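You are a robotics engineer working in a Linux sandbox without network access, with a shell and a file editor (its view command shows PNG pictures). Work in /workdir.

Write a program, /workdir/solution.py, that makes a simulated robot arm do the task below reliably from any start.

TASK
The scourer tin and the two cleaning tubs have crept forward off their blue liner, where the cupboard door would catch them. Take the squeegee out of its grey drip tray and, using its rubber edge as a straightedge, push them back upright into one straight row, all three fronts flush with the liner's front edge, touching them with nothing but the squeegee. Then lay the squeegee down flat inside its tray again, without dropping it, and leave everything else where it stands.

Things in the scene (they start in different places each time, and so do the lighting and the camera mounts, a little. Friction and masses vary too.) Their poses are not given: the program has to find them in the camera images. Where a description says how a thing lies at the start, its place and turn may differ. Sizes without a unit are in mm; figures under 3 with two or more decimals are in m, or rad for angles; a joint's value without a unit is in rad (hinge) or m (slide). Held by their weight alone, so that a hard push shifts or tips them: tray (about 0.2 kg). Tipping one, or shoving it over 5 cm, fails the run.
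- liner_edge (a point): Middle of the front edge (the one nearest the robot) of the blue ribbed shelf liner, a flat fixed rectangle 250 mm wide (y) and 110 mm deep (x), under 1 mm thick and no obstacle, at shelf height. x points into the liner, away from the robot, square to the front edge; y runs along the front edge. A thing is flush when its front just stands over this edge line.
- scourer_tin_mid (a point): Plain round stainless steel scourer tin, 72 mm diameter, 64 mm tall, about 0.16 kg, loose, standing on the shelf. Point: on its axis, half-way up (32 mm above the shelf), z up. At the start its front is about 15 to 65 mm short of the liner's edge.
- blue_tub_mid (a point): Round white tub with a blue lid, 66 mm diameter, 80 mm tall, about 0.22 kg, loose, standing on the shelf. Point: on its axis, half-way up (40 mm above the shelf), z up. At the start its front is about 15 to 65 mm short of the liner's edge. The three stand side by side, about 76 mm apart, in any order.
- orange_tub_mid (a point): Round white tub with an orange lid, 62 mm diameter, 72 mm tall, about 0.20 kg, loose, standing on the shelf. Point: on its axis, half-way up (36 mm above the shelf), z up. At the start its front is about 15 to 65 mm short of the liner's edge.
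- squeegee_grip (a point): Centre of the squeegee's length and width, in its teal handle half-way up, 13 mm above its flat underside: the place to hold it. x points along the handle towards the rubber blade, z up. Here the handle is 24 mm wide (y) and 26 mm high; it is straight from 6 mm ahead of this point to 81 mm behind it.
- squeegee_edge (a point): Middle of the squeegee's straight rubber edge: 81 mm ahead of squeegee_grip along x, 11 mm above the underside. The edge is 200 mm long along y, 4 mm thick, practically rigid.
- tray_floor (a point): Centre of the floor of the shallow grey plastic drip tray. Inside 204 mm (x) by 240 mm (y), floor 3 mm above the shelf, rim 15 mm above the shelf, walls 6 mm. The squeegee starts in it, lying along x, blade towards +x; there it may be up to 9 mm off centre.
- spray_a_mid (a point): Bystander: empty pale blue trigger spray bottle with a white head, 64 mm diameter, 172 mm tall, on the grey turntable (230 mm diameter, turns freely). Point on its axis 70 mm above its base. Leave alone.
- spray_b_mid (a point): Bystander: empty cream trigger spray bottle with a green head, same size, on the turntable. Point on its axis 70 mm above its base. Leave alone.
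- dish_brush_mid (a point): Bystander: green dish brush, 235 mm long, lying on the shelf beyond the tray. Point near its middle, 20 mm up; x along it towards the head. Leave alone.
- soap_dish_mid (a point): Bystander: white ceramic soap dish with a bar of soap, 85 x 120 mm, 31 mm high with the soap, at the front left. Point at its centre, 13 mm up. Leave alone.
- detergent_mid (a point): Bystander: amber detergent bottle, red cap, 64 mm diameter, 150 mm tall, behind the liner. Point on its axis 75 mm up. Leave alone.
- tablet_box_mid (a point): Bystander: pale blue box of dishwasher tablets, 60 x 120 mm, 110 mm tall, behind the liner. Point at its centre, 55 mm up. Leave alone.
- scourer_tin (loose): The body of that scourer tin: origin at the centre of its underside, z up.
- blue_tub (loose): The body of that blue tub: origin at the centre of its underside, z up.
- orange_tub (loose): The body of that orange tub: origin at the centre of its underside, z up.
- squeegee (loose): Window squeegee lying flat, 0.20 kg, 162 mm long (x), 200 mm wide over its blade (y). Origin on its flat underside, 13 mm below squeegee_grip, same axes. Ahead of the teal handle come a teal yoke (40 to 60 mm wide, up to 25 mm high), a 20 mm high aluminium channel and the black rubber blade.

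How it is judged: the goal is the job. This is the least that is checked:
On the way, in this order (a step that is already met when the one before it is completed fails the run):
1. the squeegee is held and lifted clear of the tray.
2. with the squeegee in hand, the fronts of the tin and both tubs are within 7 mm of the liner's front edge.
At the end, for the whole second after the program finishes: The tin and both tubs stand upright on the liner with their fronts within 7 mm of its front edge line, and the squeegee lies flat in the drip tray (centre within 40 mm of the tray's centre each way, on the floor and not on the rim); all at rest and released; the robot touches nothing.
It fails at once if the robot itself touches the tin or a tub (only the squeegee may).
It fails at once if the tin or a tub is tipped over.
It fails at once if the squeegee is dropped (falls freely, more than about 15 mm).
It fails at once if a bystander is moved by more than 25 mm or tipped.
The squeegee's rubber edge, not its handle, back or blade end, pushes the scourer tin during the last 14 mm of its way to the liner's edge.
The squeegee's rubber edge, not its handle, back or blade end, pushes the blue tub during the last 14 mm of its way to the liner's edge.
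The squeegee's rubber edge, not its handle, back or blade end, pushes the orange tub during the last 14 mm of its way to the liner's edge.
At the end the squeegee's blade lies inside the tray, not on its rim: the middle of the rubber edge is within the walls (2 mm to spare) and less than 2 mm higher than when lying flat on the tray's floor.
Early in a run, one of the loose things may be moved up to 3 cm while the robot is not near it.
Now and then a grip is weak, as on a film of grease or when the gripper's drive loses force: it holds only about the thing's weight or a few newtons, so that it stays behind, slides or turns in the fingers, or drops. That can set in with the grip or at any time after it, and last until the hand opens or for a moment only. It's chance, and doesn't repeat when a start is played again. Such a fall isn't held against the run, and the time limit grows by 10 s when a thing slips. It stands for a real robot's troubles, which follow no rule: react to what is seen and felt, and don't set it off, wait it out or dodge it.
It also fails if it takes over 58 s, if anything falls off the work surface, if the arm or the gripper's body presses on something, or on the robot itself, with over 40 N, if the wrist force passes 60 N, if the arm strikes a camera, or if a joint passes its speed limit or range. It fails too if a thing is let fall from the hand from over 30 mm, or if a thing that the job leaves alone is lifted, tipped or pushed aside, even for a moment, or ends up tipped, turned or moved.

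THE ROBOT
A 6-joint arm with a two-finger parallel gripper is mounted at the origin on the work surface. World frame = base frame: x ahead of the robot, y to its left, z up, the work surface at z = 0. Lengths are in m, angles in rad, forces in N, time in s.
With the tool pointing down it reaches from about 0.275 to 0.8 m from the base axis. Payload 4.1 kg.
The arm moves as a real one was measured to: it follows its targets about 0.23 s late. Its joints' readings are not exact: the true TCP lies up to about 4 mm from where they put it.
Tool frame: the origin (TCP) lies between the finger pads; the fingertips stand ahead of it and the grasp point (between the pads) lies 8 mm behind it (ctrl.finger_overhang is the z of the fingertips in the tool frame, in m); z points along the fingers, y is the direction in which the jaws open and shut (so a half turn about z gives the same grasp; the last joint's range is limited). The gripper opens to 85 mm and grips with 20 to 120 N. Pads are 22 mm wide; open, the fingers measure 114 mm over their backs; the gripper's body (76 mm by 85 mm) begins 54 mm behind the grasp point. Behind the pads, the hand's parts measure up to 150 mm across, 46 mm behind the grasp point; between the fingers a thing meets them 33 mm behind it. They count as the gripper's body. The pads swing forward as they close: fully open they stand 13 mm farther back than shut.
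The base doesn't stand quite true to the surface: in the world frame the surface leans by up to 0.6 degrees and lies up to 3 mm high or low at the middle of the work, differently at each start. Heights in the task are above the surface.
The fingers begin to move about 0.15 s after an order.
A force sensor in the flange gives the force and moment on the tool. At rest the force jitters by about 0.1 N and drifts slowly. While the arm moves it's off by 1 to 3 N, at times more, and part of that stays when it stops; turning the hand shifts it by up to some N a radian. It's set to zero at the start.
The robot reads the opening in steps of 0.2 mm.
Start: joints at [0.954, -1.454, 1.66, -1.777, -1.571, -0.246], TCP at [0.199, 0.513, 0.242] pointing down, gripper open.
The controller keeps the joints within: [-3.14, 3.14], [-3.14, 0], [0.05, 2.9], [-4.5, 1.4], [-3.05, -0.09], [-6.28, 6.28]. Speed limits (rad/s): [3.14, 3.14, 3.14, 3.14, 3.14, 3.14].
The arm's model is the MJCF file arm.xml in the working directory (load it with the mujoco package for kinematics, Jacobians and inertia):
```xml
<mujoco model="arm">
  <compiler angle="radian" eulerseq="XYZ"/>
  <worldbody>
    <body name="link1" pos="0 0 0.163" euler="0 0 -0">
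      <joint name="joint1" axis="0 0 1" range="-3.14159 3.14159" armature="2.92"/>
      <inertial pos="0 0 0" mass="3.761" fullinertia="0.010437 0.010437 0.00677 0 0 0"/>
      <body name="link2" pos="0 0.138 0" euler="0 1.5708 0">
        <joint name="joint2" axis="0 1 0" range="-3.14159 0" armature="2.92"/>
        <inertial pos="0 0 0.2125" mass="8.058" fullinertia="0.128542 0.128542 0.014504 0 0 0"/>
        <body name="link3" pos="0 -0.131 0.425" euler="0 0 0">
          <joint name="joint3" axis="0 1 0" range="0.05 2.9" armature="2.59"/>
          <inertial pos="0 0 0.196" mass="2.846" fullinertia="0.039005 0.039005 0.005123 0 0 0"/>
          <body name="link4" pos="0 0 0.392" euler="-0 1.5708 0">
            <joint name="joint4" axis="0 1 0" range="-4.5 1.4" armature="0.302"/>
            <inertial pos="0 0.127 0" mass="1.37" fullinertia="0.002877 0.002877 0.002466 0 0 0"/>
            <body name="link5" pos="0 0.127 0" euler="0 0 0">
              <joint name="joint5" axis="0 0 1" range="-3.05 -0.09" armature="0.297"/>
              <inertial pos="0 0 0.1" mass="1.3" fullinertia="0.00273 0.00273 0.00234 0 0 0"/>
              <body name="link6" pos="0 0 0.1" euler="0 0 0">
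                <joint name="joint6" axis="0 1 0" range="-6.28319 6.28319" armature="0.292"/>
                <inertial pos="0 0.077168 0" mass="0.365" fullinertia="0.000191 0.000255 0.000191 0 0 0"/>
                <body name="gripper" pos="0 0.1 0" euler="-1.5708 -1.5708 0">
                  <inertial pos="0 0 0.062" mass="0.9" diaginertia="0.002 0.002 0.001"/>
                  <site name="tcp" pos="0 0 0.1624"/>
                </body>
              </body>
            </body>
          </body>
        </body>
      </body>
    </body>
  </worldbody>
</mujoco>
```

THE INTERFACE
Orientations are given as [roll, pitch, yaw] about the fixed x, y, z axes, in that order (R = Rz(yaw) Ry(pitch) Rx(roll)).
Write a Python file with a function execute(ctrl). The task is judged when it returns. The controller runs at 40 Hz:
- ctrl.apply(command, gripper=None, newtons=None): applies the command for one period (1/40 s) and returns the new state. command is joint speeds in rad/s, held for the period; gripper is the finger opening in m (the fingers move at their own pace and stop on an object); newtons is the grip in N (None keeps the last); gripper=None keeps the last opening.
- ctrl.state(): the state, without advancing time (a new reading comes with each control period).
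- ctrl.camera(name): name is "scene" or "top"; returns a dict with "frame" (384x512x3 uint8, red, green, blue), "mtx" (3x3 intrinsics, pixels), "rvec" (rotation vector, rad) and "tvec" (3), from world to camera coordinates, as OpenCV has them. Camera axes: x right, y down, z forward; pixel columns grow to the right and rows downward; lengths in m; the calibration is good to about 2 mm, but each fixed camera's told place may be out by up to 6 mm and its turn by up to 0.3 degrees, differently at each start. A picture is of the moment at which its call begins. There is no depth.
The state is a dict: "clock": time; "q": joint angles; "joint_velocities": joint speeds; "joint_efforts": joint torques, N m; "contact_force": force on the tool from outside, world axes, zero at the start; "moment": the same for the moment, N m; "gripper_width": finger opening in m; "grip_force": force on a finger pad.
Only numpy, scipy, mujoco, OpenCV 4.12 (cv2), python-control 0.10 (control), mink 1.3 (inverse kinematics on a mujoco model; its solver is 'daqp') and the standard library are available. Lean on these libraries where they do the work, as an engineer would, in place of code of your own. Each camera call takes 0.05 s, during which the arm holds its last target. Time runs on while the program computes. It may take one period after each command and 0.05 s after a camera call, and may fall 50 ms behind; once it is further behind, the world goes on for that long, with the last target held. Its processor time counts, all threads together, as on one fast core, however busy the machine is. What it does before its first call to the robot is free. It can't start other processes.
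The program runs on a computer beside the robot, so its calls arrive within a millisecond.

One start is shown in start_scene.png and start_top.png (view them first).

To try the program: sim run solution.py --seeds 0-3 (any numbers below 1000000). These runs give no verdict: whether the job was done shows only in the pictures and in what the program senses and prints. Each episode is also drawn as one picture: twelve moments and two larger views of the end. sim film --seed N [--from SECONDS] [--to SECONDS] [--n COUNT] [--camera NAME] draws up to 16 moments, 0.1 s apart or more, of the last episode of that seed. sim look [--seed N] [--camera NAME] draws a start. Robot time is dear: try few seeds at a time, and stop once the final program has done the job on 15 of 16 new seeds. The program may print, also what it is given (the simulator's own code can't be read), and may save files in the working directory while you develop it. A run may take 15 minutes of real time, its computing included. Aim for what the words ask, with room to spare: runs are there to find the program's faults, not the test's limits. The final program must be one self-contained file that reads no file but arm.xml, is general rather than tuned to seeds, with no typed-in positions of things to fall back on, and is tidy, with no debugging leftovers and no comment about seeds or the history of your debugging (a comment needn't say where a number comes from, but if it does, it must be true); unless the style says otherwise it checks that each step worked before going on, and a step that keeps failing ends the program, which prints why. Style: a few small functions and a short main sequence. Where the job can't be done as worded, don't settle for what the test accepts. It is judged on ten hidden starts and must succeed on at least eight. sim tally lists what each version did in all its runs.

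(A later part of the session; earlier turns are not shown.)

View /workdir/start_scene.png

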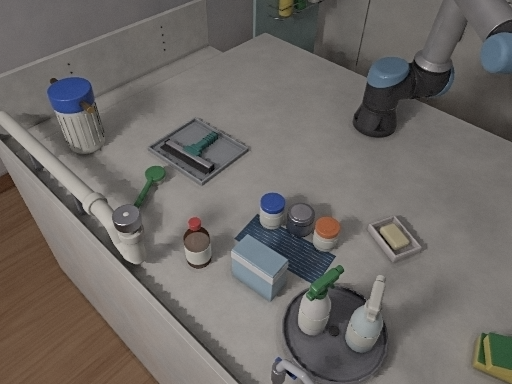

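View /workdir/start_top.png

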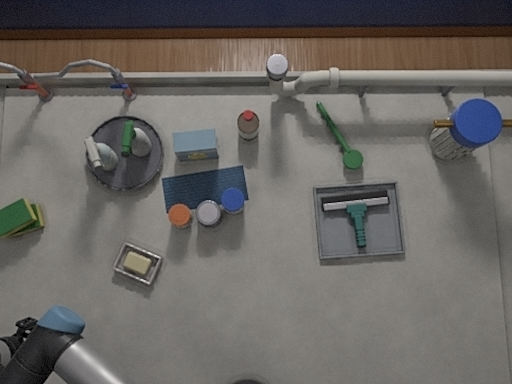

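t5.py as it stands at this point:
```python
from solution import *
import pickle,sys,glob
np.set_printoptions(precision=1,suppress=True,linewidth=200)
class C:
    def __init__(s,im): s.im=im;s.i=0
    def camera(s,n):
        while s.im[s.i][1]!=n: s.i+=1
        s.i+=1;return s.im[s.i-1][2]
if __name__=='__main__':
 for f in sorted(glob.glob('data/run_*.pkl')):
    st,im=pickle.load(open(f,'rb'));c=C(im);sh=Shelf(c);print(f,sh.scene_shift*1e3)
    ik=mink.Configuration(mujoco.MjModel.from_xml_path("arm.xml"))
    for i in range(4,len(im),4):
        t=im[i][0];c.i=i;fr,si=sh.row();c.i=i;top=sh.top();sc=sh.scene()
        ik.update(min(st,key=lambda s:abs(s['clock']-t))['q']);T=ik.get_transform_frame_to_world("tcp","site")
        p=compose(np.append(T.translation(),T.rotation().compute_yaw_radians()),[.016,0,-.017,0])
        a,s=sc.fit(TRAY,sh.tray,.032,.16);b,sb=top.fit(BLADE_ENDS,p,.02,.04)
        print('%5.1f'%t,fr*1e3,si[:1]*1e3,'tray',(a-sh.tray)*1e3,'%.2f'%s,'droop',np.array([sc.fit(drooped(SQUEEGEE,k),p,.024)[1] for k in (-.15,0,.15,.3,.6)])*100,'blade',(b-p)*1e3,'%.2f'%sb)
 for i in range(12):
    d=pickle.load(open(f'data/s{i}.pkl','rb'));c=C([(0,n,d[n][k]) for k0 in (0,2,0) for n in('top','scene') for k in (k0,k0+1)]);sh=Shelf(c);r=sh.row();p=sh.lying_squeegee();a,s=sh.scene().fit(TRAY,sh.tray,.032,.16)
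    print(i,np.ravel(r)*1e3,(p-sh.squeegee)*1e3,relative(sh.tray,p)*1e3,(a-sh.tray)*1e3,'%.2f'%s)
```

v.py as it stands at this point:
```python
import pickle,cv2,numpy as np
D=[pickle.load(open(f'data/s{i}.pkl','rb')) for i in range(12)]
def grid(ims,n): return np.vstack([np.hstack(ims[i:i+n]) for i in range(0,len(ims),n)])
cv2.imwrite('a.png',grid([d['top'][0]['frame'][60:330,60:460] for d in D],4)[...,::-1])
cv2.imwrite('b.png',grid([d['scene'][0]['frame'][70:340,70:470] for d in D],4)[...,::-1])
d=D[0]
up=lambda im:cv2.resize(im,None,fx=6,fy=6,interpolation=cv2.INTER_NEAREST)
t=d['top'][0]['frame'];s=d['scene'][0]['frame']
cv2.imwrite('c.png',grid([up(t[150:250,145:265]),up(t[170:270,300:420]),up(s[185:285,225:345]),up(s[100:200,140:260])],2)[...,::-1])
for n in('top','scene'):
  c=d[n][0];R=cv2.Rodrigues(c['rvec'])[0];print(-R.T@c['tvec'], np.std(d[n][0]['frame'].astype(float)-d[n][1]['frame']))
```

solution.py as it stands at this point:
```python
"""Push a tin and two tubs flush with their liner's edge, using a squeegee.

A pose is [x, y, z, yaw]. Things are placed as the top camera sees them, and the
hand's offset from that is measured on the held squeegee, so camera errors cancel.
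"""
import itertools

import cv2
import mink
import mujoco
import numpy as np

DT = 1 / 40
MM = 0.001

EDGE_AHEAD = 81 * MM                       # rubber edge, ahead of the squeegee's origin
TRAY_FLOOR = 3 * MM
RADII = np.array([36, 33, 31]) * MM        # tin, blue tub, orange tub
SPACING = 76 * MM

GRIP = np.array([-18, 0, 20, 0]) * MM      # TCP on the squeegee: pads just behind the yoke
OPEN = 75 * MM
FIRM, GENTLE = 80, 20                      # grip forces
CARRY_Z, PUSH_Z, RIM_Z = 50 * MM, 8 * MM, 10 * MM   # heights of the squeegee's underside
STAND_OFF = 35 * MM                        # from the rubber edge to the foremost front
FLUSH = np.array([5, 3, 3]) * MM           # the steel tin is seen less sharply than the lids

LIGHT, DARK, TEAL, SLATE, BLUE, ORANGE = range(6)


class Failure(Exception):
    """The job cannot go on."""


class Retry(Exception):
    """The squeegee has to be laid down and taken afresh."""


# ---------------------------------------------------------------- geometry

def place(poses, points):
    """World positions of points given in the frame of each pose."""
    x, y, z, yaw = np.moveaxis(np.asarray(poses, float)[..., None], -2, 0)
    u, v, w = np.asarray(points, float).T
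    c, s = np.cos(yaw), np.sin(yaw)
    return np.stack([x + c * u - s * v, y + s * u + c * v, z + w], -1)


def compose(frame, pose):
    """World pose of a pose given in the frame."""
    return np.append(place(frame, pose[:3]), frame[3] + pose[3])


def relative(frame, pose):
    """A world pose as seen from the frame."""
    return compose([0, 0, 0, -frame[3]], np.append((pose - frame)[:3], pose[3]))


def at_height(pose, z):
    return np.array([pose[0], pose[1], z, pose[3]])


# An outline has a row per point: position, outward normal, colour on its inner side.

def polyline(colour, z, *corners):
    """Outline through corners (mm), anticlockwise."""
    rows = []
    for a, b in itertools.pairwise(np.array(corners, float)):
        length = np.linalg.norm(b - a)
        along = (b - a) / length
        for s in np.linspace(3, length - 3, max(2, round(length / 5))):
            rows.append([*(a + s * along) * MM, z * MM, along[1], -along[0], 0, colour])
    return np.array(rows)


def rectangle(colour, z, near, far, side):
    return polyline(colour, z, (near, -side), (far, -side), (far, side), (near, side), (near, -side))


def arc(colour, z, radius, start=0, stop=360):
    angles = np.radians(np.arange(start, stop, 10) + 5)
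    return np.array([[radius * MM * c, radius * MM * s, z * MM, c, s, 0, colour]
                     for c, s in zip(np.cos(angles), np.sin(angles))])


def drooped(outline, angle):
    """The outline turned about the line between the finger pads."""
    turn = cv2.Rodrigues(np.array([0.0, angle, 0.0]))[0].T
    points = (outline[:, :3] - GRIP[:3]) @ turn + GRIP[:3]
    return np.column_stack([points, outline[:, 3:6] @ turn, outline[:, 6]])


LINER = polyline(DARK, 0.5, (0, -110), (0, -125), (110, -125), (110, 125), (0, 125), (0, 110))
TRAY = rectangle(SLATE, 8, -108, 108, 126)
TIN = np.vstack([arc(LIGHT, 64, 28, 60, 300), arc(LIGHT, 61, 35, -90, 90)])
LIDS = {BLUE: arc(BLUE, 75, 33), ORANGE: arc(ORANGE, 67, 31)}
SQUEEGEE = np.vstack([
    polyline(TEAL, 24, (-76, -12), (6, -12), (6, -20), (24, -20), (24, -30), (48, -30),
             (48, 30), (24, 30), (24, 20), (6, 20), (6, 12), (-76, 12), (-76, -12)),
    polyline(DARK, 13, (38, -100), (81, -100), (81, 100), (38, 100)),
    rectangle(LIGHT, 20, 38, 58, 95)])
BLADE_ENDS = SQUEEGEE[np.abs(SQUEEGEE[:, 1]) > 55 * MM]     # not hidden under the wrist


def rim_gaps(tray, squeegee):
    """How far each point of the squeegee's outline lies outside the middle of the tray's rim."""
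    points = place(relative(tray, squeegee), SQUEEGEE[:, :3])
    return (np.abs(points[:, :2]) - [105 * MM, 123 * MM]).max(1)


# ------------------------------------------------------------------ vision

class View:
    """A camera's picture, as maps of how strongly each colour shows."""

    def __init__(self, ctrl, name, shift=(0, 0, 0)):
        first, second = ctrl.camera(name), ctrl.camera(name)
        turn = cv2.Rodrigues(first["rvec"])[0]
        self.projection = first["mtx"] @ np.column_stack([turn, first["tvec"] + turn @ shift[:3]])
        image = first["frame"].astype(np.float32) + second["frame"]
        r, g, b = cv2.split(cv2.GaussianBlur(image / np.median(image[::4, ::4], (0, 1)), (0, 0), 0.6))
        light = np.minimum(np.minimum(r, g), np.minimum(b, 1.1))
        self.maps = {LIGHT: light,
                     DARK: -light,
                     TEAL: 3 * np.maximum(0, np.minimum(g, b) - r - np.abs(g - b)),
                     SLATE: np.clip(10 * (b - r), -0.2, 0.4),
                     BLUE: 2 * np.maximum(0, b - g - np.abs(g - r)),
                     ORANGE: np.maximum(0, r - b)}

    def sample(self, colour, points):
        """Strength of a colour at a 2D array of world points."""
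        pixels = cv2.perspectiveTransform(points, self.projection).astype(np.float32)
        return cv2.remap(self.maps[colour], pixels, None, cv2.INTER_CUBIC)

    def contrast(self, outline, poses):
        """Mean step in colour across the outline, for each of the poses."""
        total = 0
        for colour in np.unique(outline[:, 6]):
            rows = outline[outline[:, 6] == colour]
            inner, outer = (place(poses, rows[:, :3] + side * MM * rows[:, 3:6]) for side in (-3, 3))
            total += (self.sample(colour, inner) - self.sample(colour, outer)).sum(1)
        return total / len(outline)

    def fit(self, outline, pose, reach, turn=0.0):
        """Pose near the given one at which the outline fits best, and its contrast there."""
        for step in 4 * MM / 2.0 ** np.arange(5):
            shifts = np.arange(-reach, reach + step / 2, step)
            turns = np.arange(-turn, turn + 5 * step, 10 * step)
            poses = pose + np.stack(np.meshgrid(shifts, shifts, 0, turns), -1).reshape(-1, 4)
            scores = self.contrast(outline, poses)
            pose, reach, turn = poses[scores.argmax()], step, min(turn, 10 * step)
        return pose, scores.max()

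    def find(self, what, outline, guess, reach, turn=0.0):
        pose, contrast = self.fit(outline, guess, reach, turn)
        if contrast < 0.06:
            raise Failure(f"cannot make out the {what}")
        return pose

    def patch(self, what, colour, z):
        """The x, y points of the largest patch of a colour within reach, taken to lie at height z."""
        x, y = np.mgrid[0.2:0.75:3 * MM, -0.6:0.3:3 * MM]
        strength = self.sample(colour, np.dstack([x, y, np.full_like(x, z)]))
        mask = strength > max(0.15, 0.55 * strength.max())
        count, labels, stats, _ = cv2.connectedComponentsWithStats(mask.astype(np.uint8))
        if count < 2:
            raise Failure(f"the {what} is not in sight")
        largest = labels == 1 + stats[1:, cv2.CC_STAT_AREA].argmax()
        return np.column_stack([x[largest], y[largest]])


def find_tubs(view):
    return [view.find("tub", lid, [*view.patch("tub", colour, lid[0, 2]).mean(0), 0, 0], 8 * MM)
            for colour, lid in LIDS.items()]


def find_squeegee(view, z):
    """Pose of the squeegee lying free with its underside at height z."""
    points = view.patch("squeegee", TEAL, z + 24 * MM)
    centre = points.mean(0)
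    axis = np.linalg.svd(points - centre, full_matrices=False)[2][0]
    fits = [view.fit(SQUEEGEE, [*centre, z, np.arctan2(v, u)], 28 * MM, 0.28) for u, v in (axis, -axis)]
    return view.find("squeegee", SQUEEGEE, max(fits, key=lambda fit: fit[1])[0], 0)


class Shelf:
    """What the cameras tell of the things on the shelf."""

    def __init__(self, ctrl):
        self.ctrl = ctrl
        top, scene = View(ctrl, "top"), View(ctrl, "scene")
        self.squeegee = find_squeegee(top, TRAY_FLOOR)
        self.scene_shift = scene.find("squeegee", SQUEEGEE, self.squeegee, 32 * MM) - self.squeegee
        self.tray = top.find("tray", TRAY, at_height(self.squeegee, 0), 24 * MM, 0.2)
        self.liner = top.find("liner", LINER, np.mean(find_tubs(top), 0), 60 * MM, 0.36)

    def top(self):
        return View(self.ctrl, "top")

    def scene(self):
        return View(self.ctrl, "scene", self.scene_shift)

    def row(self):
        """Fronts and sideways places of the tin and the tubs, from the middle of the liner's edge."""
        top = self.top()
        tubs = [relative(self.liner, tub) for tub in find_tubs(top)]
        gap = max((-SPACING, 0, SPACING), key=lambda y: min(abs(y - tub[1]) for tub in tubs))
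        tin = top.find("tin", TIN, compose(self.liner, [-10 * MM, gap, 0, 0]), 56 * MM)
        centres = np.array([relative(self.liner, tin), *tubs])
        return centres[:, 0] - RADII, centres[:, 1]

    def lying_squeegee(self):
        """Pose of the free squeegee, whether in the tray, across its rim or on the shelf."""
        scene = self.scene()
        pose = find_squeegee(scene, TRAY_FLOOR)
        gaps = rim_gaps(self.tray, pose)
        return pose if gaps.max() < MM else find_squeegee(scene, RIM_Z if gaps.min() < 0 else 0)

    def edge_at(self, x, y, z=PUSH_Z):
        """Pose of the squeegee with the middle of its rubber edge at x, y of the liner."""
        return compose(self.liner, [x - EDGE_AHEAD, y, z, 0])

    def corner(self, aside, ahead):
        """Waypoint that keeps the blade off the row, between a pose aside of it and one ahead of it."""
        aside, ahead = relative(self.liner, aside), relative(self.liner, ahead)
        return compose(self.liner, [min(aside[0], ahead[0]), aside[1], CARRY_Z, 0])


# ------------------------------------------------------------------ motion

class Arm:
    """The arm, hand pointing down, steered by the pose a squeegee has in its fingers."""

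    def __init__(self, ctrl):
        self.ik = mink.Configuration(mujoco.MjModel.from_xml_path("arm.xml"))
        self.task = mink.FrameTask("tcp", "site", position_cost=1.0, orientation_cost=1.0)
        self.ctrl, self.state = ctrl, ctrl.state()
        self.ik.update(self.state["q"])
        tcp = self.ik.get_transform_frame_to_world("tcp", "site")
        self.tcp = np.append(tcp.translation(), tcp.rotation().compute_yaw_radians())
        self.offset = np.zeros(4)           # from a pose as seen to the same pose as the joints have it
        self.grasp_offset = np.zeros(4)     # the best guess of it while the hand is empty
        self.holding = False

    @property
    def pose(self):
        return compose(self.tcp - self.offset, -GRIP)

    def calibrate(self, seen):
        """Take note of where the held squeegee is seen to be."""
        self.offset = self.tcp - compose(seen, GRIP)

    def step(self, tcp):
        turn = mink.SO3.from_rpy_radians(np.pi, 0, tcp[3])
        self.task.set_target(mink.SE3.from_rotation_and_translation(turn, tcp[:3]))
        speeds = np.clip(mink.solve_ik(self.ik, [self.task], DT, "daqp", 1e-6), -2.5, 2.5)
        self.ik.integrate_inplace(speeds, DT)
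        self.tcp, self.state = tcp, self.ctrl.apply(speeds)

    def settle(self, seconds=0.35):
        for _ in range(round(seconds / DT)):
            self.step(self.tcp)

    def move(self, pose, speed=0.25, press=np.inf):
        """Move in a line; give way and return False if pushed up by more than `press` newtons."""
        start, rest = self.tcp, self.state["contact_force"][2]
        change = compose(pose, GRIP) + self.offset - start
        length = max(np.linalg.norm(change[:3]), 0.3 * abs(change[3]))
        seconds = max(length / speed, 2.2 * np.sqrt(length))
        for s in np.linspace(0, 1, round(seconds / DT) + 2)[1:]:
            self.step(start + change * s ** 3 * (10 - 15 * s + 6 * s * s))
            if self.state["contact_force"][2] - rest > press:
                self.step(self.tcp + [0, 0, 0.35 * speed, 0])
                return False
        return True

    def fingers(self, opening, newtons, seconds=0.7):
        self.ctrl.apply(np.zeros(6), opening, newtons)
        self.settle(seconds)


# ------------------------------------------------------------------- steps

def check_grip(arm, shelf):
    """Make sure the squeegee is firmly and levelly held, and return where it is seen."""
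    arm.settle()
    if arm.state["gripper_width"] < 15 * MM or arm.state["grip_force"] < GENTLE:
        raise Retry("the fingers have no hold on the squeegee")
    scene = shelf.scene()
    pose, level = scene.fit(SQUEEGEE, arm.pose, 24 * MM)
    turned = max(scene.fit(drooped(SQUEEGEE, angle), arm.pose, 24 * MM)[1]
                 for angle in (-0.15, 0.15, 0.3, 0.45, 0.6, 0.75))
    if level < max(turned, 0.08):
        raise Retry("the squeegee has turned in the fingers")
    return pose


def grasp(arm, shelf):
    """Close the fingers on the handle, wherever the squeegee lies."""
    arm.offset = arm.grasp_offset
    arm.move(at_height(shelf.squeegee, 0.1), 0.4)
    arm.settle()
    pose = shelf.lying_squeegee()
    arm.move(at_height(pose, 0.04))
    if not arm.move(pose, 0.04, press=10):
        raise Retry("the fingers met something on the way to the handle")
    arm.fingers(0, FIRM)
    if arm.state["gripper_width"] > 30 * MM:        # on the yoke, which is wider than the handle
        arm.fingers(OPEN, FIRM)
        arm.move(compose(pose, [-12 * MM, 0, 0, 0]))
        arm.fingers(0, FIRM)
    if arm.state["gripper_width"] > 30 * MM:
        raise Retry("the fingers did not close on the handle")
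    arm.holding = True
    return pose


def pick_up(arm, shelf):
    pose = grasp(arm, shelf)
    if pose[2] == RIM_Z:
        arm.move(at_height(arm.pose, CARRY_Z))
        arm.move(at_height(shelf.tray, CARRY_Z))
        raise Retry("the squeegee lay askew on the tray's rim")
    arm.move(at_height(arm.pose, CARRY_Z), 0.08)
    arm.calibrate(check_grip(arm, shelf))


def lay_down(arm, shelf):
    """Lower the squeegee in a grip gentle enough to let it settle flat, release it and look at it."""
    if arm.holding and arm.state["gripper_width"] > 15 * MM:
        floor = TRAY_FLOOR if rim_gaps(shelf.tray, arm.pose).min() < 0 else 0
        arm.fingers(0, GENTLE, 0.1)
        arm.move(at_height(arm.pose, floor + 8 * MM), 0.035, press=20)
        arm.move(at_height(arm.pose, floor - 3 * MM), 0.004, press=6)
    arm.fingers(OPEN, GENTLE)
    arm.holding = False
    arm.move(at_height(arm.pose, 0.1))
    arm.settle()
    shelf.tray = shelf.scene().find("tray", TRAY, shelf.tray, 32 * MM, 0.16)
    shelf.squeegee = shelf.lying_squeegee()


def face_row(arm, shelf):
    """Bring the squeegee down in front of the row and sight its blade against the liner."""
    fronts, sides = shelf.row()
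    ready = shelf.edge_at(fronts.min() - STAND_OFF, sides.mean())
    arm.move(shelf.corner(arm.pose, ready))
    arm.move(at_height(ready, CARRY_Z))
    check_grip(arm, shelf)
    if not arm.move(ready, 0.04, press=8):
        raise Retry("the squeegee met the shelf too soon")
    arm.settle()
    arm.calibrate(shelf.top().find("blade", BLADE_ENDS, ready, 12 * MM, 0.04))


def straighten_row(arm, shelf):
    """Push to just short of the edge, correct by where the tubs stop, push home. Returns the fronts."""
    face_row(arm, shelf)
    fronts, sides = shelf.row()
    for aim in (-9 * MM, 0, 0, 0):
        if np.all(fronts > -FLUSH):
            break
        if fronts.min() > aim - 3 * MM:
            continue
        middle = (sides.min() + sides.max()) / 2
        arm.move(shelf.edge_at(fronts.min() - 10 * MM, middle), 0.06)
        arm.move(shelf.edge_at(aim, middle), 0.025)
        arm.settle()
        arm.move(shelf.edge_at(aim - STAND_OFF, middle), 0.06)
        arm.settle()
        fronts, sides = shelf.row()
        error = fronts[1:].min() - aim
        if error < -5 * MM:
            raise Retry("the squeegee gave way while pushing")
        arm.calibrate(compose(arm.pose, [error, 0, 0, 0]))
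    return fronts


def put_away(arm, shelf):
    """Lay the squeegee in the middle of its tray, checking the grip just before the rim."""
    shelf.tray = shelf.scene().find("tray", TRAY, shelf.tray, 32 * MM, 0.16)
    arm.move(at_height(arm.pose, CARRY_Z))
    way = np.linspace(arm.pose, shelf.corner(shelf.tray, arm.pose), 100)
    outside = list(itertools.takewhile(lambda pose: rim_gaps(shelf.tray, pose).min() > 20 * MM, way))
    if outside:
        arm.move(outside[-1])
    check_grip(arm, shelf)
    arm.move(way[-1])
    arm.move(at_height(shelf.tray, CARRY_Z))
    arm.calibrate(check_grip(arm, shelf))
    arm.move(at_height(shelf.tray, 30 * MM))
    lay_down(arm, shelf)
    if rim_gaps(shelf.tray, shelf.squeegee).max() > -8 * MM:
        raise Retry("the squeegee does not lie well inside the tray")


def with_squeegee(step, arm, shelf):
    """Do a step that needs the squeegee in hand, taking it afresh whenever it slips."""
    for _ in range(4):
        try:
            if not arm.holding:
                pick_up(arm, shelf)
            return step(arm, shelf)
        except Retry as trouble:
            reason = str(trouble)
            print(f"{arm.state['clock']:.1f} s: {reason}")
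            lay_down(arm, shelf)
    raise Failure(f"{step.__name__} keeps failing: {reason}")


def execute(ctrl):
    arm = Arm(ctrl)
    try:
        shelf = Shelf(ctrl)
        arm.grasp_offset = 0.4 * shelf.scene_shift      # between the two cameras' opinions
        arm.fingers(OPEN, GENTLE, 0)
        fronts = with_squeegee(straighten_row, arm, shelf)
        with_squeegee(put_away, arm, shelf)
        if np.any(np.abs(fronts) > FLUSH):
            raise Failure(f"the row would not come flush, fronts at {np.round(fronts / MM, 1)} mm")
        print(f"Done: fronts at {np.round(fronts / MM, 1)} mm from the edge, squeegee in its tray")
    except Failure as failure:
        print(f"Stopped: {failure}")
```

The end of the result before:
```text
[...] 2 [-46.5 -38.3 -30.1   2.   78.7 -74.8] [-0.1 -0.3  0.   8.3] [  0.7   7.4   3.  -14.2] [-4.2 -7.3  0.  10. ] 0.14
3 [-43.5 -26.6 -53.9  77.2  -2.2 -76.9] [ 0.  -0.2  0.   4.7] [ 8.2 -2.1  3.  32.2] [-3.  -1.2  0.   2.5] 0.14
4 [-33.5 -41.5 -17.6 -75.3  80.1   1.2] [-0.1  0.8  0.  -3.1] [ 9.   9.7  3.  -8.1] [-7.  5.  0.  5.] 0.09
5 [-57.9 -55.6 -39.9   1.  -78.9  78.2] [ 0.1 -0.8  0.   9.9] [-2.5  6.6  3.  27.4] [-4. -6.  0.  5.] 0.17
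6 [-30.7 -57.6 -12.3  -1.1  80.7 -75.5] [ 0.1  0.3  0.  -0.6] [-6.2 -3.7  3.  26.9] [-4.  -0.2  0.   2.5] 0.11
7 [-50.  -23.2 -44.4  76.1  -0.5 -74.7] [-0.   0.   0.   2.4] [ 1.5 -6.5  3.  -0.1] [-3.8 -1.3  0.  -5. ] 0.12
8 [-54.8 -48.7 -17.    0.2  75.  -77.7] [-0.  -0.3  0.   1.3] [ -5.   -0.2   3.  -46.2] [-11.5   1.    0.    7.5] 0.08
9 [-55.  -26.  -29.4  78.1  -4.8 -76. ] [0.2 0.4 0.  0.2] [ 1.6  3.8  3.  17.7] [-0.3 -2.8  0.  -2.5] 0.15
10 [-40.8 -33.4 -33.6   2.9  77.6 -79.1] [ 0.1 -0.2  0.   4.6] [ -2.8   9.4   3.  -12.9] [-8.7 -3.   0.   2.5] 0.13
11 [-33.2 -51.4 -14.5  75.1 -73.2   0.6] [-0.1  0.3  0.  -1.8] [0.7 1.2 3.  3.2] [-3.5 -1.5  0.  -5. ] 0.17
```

```bash
cd /workdir; python - <<'E'
s=open('solution.py').read()
def rep(a,b):
    global s
    assert s.count(a)==1,a
    s=s.replace(a,b)
def cut(a,b,new):
    global s
    i=s.index(a);j=s.index(b,i);s=s[:i]+new+s[j:]
cut("def drooped","LINER =","")
rep("SLATE: np.clip(10 * (b - r), -0.2, 0.4)","SLATE: 8 * np.clip(np.minimum(b - r, 2 * (g - r)), 0, 0.1)")
cut("        self.offset = np.zeros(4) ","    def calibrate",'''        self.offset = np.zeros(4)           # from a pose as seen to the same pose as the joints have it
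        self.grasp_offset = np.zeros(4)     # the same, as it was when the fingers last closed
        self.holding = False

    @property
    def pose(self):
        return compose(self.tcp - self.offset, -GRIP)

''')
rep('''    def edge_at(''','''    def stowed(self):
        return rim_gaps(self.tray, self.squeegee).max() < -8 * MM

    def edge_at(''')
cut("def check_grip","def face_row",'''def check_fingers(arm):
    if not 15 * MM < arm.state["gripper_width"] < 30 * MM or arm.state["grip_force"] < GENTLE:
        raise Retry("the fingers have no firm hold on the handle")


def check_grip(arm, shelf):
    """Make sure the squeegee still sits in the fingers as it was taken, and return where it is seen."""
    arm.settle()
    check_fingers(arm)
    expected = compose(arm.tcp - arm.grasp_offset, -GRIP)
    seen, contrast = shelf.scene().fit(SQUEEGEE, expected, 60 * MM)
    if contrast < 0.1 or np.linalg.norm(seen - expected) > 15 * MM:
        raise Retry("the squeegee has slipped in the fingers")
    return seen


def close_on_handle(arm, shelf):
    """Grip the squeegee wherever it lies, and return that pose."""
    arm.offset = arm.grasp_offset
    arm.move(at_height(shelf.squeegee, CLEAR_Z), 0.4)
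    arm.settle()
    pose = shelf.lying_squeegee()
    arm.move(at_height(pose, 35 * MM))
    if not arm.move(pose, 0.035, press=10):
        raise Retry("the fingers met something on the way to the handle")
    arm.fingers(0, FIRM)
    if arm.state["gripper_width"] > 30 * MM:        # on the yoke, which is wider than the handle
        arm.fingers(OPEN, FIRM)
        arm.move(compose(pose, [-12 * MM, 0, 0, 0]))
        arm.fingers(0, FIRM)
    check_fingers(arm)
    arm.holding = True
    return pose


def pick_up(arm, shelf):
    pose = close_on_handle(arm, shelf)
    if pose[2] == RIM_Z:
        arm.move(at_height(arm.pose, CARRY_Z))
        arm.move(at_height(shelf.tray, CARRY_Z))
        raise Retry("the squeegee lay askew on the tray's rim")
    arm.calibrate(shelf.scene().find("squeegee", SQUEEGEE, pose, 24 * MM))
    arm.grasp_offset = arm.offset
    arm.move(at_height(arm.pose, CARRY_Z), 0.08)
    check_grip(arm, shelf)


def lay_down(arm, shelf):
    """Lower the squeegee in a grip gentle enough to let it settle flat, release it and look at it."""
    if arm.holding and arm.state["gripper_width"] > 15 * MM:
        floor = TRAY_FLOOR if rim_gaps(shelf.tray, arm.pose).min() < 0 else 0
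        arm.fingers(0, GENTLE, 0.1)
        arm.move(at_height(arm.pose, floor + 8 * MM), 0.035, press=20)
        arm.move(at_height(arm.pose, floor - 3 * MM), 0.005, press=6)
    arm.fingers(OPEN, GENTLE)
    arm.holding = False
    arm.move(at_height(arm.pose, CLEAR_Z))
    if rim_gaps(shelf.tray, arm.pose).min() < 0:    # the tray may have been nudged: uncover it and look
        arm.move(shelf.edge_at(-0.1, 0.05, CLEAR_Z), 0.4)
        arm.settle()
        shelf.tray = shelf.top().find("tray", TRAY, shelf.tray, 40 * MM, 0.2)
    arm.settle()
    shelf.squeegee = shelf.lying_squeegee()


''')
rep('''CARRY_Z, PUSH_Z, RIM_Z = 50 * MM, 8 * MM, 10 * MM   # heights of the squeegee's underside
''','''PUSH_Z, CARRY_Z = 8 * MM, 50 * MM          # heights of the held squeegee's underside
RIM_Z = 10 * MM                            # the same when it lies across the tray's rim
CLEAR_Z = 100 * MM                         # the same for the empty hand, clear of the squeegee
''')
rep('''    face_row(arm, shelf)
    fronts''','''    pick_up(arm, shelf)
    face_row(arm, shelf)
    fronts''')
cut("def put_away","def execute",'''def put_away(arm, shelf):
    """Lay the squeegee in the middle of its tray, checking the grip just before the rim."""
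    if not arm.holding:
        if shelf.stowed():
            return
        pick_up(arm, shelf)
    arm.move(at_height(arm.pose, CARRY_Z))
    way = np.linspace(arm.pose, shelf.corner(shelf.tray, arm.pose), 100)
    outside = list(itertools.takewhile(lambda pose: rim_gaps(shelf.tray, pose).min() > 25 * MM, way))
    if outside:
        arm.move(outside[-1])
    check_grip(arm, shelf)
    arm.move(way[-1])
    arm.move(at_height(shelf.tray, CARRY_Z))
    arm.calibrate((check_grip(arm, shelf) + arm.pose) / 2)
    arm.move(at_height(shelf.tray, 30 * MM))
    lay_down(arm, shelf)
    if not shelf.stowed():
        raise Retry("the squeegee does not lie well inside the tray")


def persist(step, arm, shelf):
    """Do a step, laying the squeegee down and starting over whenever that is called for."""
    for _ in range(4):
        try:
            return step(arm, shelf)
        except Retry as trouble:
            reason = str(trouble)
            print(f"At {arm.state['clock']:.1f} s {reason}")
            lay_down(arm, shelf)
    raise Failure(f"{step.__name__} keeps failing: {reason}")


''')
s=s.replace("with_squeegee(","persist(")
open('solution.py','w').write(s)
E
cat >> logwrap.py <<'E'
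np.set_printoptions(precision=1,suppress=True,linewidth=200)
_row=Shelf.row
def _r(s):
    r=_row(s);print('  %.1f row'%s.ctrl.state()['clock'],np.ravel(r)*1e3);return r
Shelf.row=_r
_fit=View.fit
def _f(s,o,p,reach,turn=0.):
    r=_fit(s,o,p,reach,turn)
    n='grip' if o is SQUEEGEE and reach>.05 else 'closed' if o is SQUEEGEE and reach==24*MM else 'blade' if o is BLADE_ENDS else 'tray' if o is TRAY and reach>.03 else None
    if n: print('     ',n,(r[0]-p)*1e3,'%.2f'%r[1])
    return r
View.fit=_f
_ly=Shelf.lying_squeegee
def _l(s):
    r=_ly(s);print('  %.1f lying'%s.ctrl.state()['clock'],relative(s.tray,r)*1e3,'moved %.0f'%(np.linalg.norm((r-s.squeegee)[:2])*1e3));return r
Shelf.lying_squeegee=_l
E
cat > t6.py <<'E'
from t5 import *
for i in range(12):
    d=pickle.load(open(f'data/s{i}.pkl','rb'));c=C([(0,n,d[n][k]) for k0 in (0,2,0) for n in('top','scene') for k in (k0,k0+1)]);sh=Shelf(c);a,s=sh.top().fit(TRAY,sh.tray,.04,.2)
    print(i,relative(sh.tray,sh.squeegee)*1e3,(a-sh.tray)*1e3,'%.2f'%s)
E
python t6.py; cat solution.py logwrap.py > dev.py; sim run dev.py --seeds 3-7
```

```text
0 [-7.   4.2  3.  10. ] [-0.3 -0.   0.   2.5] 0.24
1 [-0.7  9.   3.  25. ] [-0.3  0.2  0.   0. ] 0.16
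2 [  0.1   7.4   3.  -22.5] [ 0. -0.  0.  0.] 0.14
3 [ 7.  -2.3  3.  32.5] [-0. -0.  0.  0.] 0.23
4 [ 6.7  4.1  3.  -5. ] [-0.3 -0.   0.   0. ] 0.21
5 [-3.2  8.   3.  20. ] [-0.   0.2  0.   2.5] 0.17
6 [-5.8 -4.3  3.  25. ] [0.  0.2 0.  0. ] 0.12
7 [ 0.5 -6.6  3.  -0. ] [-0. -0.  0.  0.] 0.18
8 [ -4.8   0.    3.  -47.5] [-0.8  0.5  0.   0. ] 0.16
9 [ 0.4  3.6  3.  17.5] [-0.3 -0.   0.   0. ] 0.24
10 [ -3.9   9.4   3.  -17.5] [ 0. -0.  0.  0.] 0.24
11 [-0.2  1.   3.   5. ] [-0.8  0.5  0.  -2.5] 0.17
seed 3: ran (29.39 s, 0.39 s of it while the program computed)
  peaks (forces smoothed over 0.04 s; joint_speed as a share of its limit): {'wrist_N': 6.75, 'joint_speed': 0.66}
  printed:
      3.2 lying [ 7.3 -2.6  3.  36.6] moved 0
          closed [0.7 1.5 0.  0. ] 0.19
          grip [4.  8.3 0.  0. ] 0.25
      6.7 row [-43.7 -26.8 -54.2  77.2  -1.6 -77. ]
          grip [ 4.3 -2.5  0.   0. ] 0.32
          blade [-2.  -1.8  0.   0. ] 0.49
      11.0 row [-43.5 -26.2 -54.1  77.2  -2.4 -76.5]
      15.1 row [-18.7  -9.  -10.3  77.9  -2.9 -74.6]
      18.0 row [  1.8   1.3  -0.6  78.3  -3.7 -74. ]
          grip [3.3 2.  0.  0. ] 0.34
          grip [3.5 8.  0.  0. ] 0.25
          tray [-0.3 -0.   0.  -5. ] 0.22
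      28.0 lying [ 0.3 -3.2  3.   6.9] moved 7
    Done: fronts at [ 1.8  1.3 -0.6] mm from the edge, squeegee in its tray
    data/run_19716152.pkl
seed 4: ran (29.74 s, 0.29 s of it while the program computed)
  peaks (forces smoothed over 0.04 s; joint_speed as a share of its limit): {'wrist_N': 8.73, 'joint_speed': 0.64}
  printed:
      3.3 lying [ 6.6  4.   3.  -5.6] moved 0
          closed [ 0.2 -0.8  0.   0. ] 0.14
          grip [0.5 1.3 0.  0. ] 0.19
      6.8 row [-33.5 -41.3 -17.4 -75.3  79.8   1.2]
          grip [-2.  -0.7  0.   0. ] 0.27
          blade [ 2.2 -3.3  0.   5. ] 0.46
      11.5 row [-33.5 -41.1 -17.7 -75.3  79.6   1.3]
      15.0 row [ -9.8 -11.2 -10.  -74.7  80.    1.6]
      17.7 row [  1.7   0.2   0.2 -73.7  78.8   0.8]
          grip [-1.5  0.8  0.   0. ] 0.25
          grip [-1.   0.5  0.   0. ] 0.18
          tray [ 0.5 -1.5  0.   0. ] 0.20
      28.4 lying [-0.2  1.5  3.   6.4] moved 8
    Done: fronts at [1.7 0.2 0.2] mm from the edge, squeegee in its tray
    data/run_19893369.pkl
seed 5: ran (35.78 s, 0.33 s of it while the program computed)
  peaks (forces smoothed over 0.04 s; joint_speed as a share of its limit): {'wrist_N': 8.84, 'joint_speed': 0.66}
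  printed:
      3.4 lying [-3.   7.   3.  27.7] moved 1
          closed [0.5 2.7 0.  0. ] 0.24
          grip [1.3 1.5 0.  0. ] 0.25
      6.9 row [-57.9 -55.8 -39.9   1.2 -78.9  78.2]
          grip [ 0.  -3.5  0.   0. ] 0.31
          blade [  0.8  -3.    0.  -12.5] 0.45
      11.8 row [-57.9 -55.9 -40.1   1.  -79.   78. ]
      16.0 row [ -8.5  -9.4  -9.4  -1.8 -77.6  77.1]
      18.6 row [ -8.7   0.1   0.3   0.7 -77.9  76.6]
      21.1 row [ -8.7  -0.2   0.3   0.7 -77.9  76.6]
      23.6 row [ -8.9   0.3   0.6   0.4 -77.6  76.9]
          grip [ 0.  -0.2  0.   0. ] 0.29
          grip [-0.2  1.3  0.   0. ] 0.24
          tray [-0.   0.7  0.  -2.5] 0.18
      34.4 lying [-0.2 -0.9  3.   1.8] moved 9
    Stopped: the row would not come flush, fronts at [-8.9  0.3  0.6] mm
    data/run_19653942.pkl
seed 6: ran (29.77 s, 0.32 s of it while the program computed)
  peaks (forces smoothed over 0.04 s; joint_speed as a share of its limit): {'wrist_N': 5.13, 'joint_speed': 0.62}
  printed:
      3.3 lying [-5.8 -4.4  3.  26.1] moved 0
          closed [ 0.2 -0.5  0.   0. ] 0.19
          grip [0.3 1.5 0.  0. ] 0.21
      6.8 row [-30.7 -57.9 -12.2  -1.1  80.8 -76. ]
          grip [-1.7 -1.5  0.   0. ] 0.22
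          blade [-1.7 -2.3  0.   7.5] 0.42
      10.9 row [-30.7 -57.6 -12.5  -1.1  80.8 -75.8]
      15.2 row [-13.1  -8.4  -8.9   3.9  78.4 -75.6]
      17.9 row [ -4.1   0.4   0.    4.   78.3 -77.1]
          grip [-1.5  0.5  0.   0. ] 0.22
          grip [-1.2  0.5  0.   0. ] 0.22
          tray [ 0.5 -0.   0.   7.5] 0.12
      28.4 lying [ 0.1 -0.6  3.  -7.9] moved 7
    Done: fronts at [-4.1  0.4  0. ] mm from the edge, squeegee in its tray
    data/run_20136958.pkl
seed 7: ran (33.98 s, 0.28 s of it while the program computed)
  peaks (forces smoothed over 0.04 s; joint_speed as a share of its limit): {'wrist_N': 7.81, 'joint_speed': 0.67}
  printed:
      3.2 lying [ 0.5 -7.5  3.   3.1] moved 1
          closed [0.7 2.  0.  0. ] 0.18
          grip [5.  9.5 0.  0. ] 0.21
      6.8 row [-50.  -23.4 -44.5  76.1  -0.5 -74.9]
          grip [ 4.5 -0.5  0.   0. ] 0.26
          blade [-1.5 -1.3  0.   0. ] 0.49
      11.0 row [-50.  -23.1 -44.5  75.9  -0.7 -74.6]
      15.0 row [-17.3  -8.9  -9.   74.8   0.8 -73.5]
      17.8 row [ -9.    0.3   0.2  74.6   1.7 -72.9]
      20.3 row [ -9.    0.1   0.2  74.6   1.  -72.9]
      22.8 row [ -9.    0.6   0.2  74.6   1.6 -72.9]
          grip [4.2 5.  0.  0. ] 0.29
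          grip [4.5 9.  0.  0. ] 0.21
          tray [-0.3 -0.   0.   2.5] 0.18
      32.6 lying [-1.5 -3.8  3.  -1.2] moved 4
    Stopped: the row would not come flush, fronts at [-9.   0.6  0.2] mm
    data/run_19620085.pkl
seed 3 drawn, picture: /workdir/pics/film_20_3.png
seed 4 drawn, picture: /workdir/pics/film_20_4.png
seed 5 drawn, picture: /workdir/pics/film_20_5.png
seed 6 drawn, picture: /workdir/pics/film_20_6.png
seed 7 drawn, picture: /workdir/pics/film_20_7.png
5 run
```

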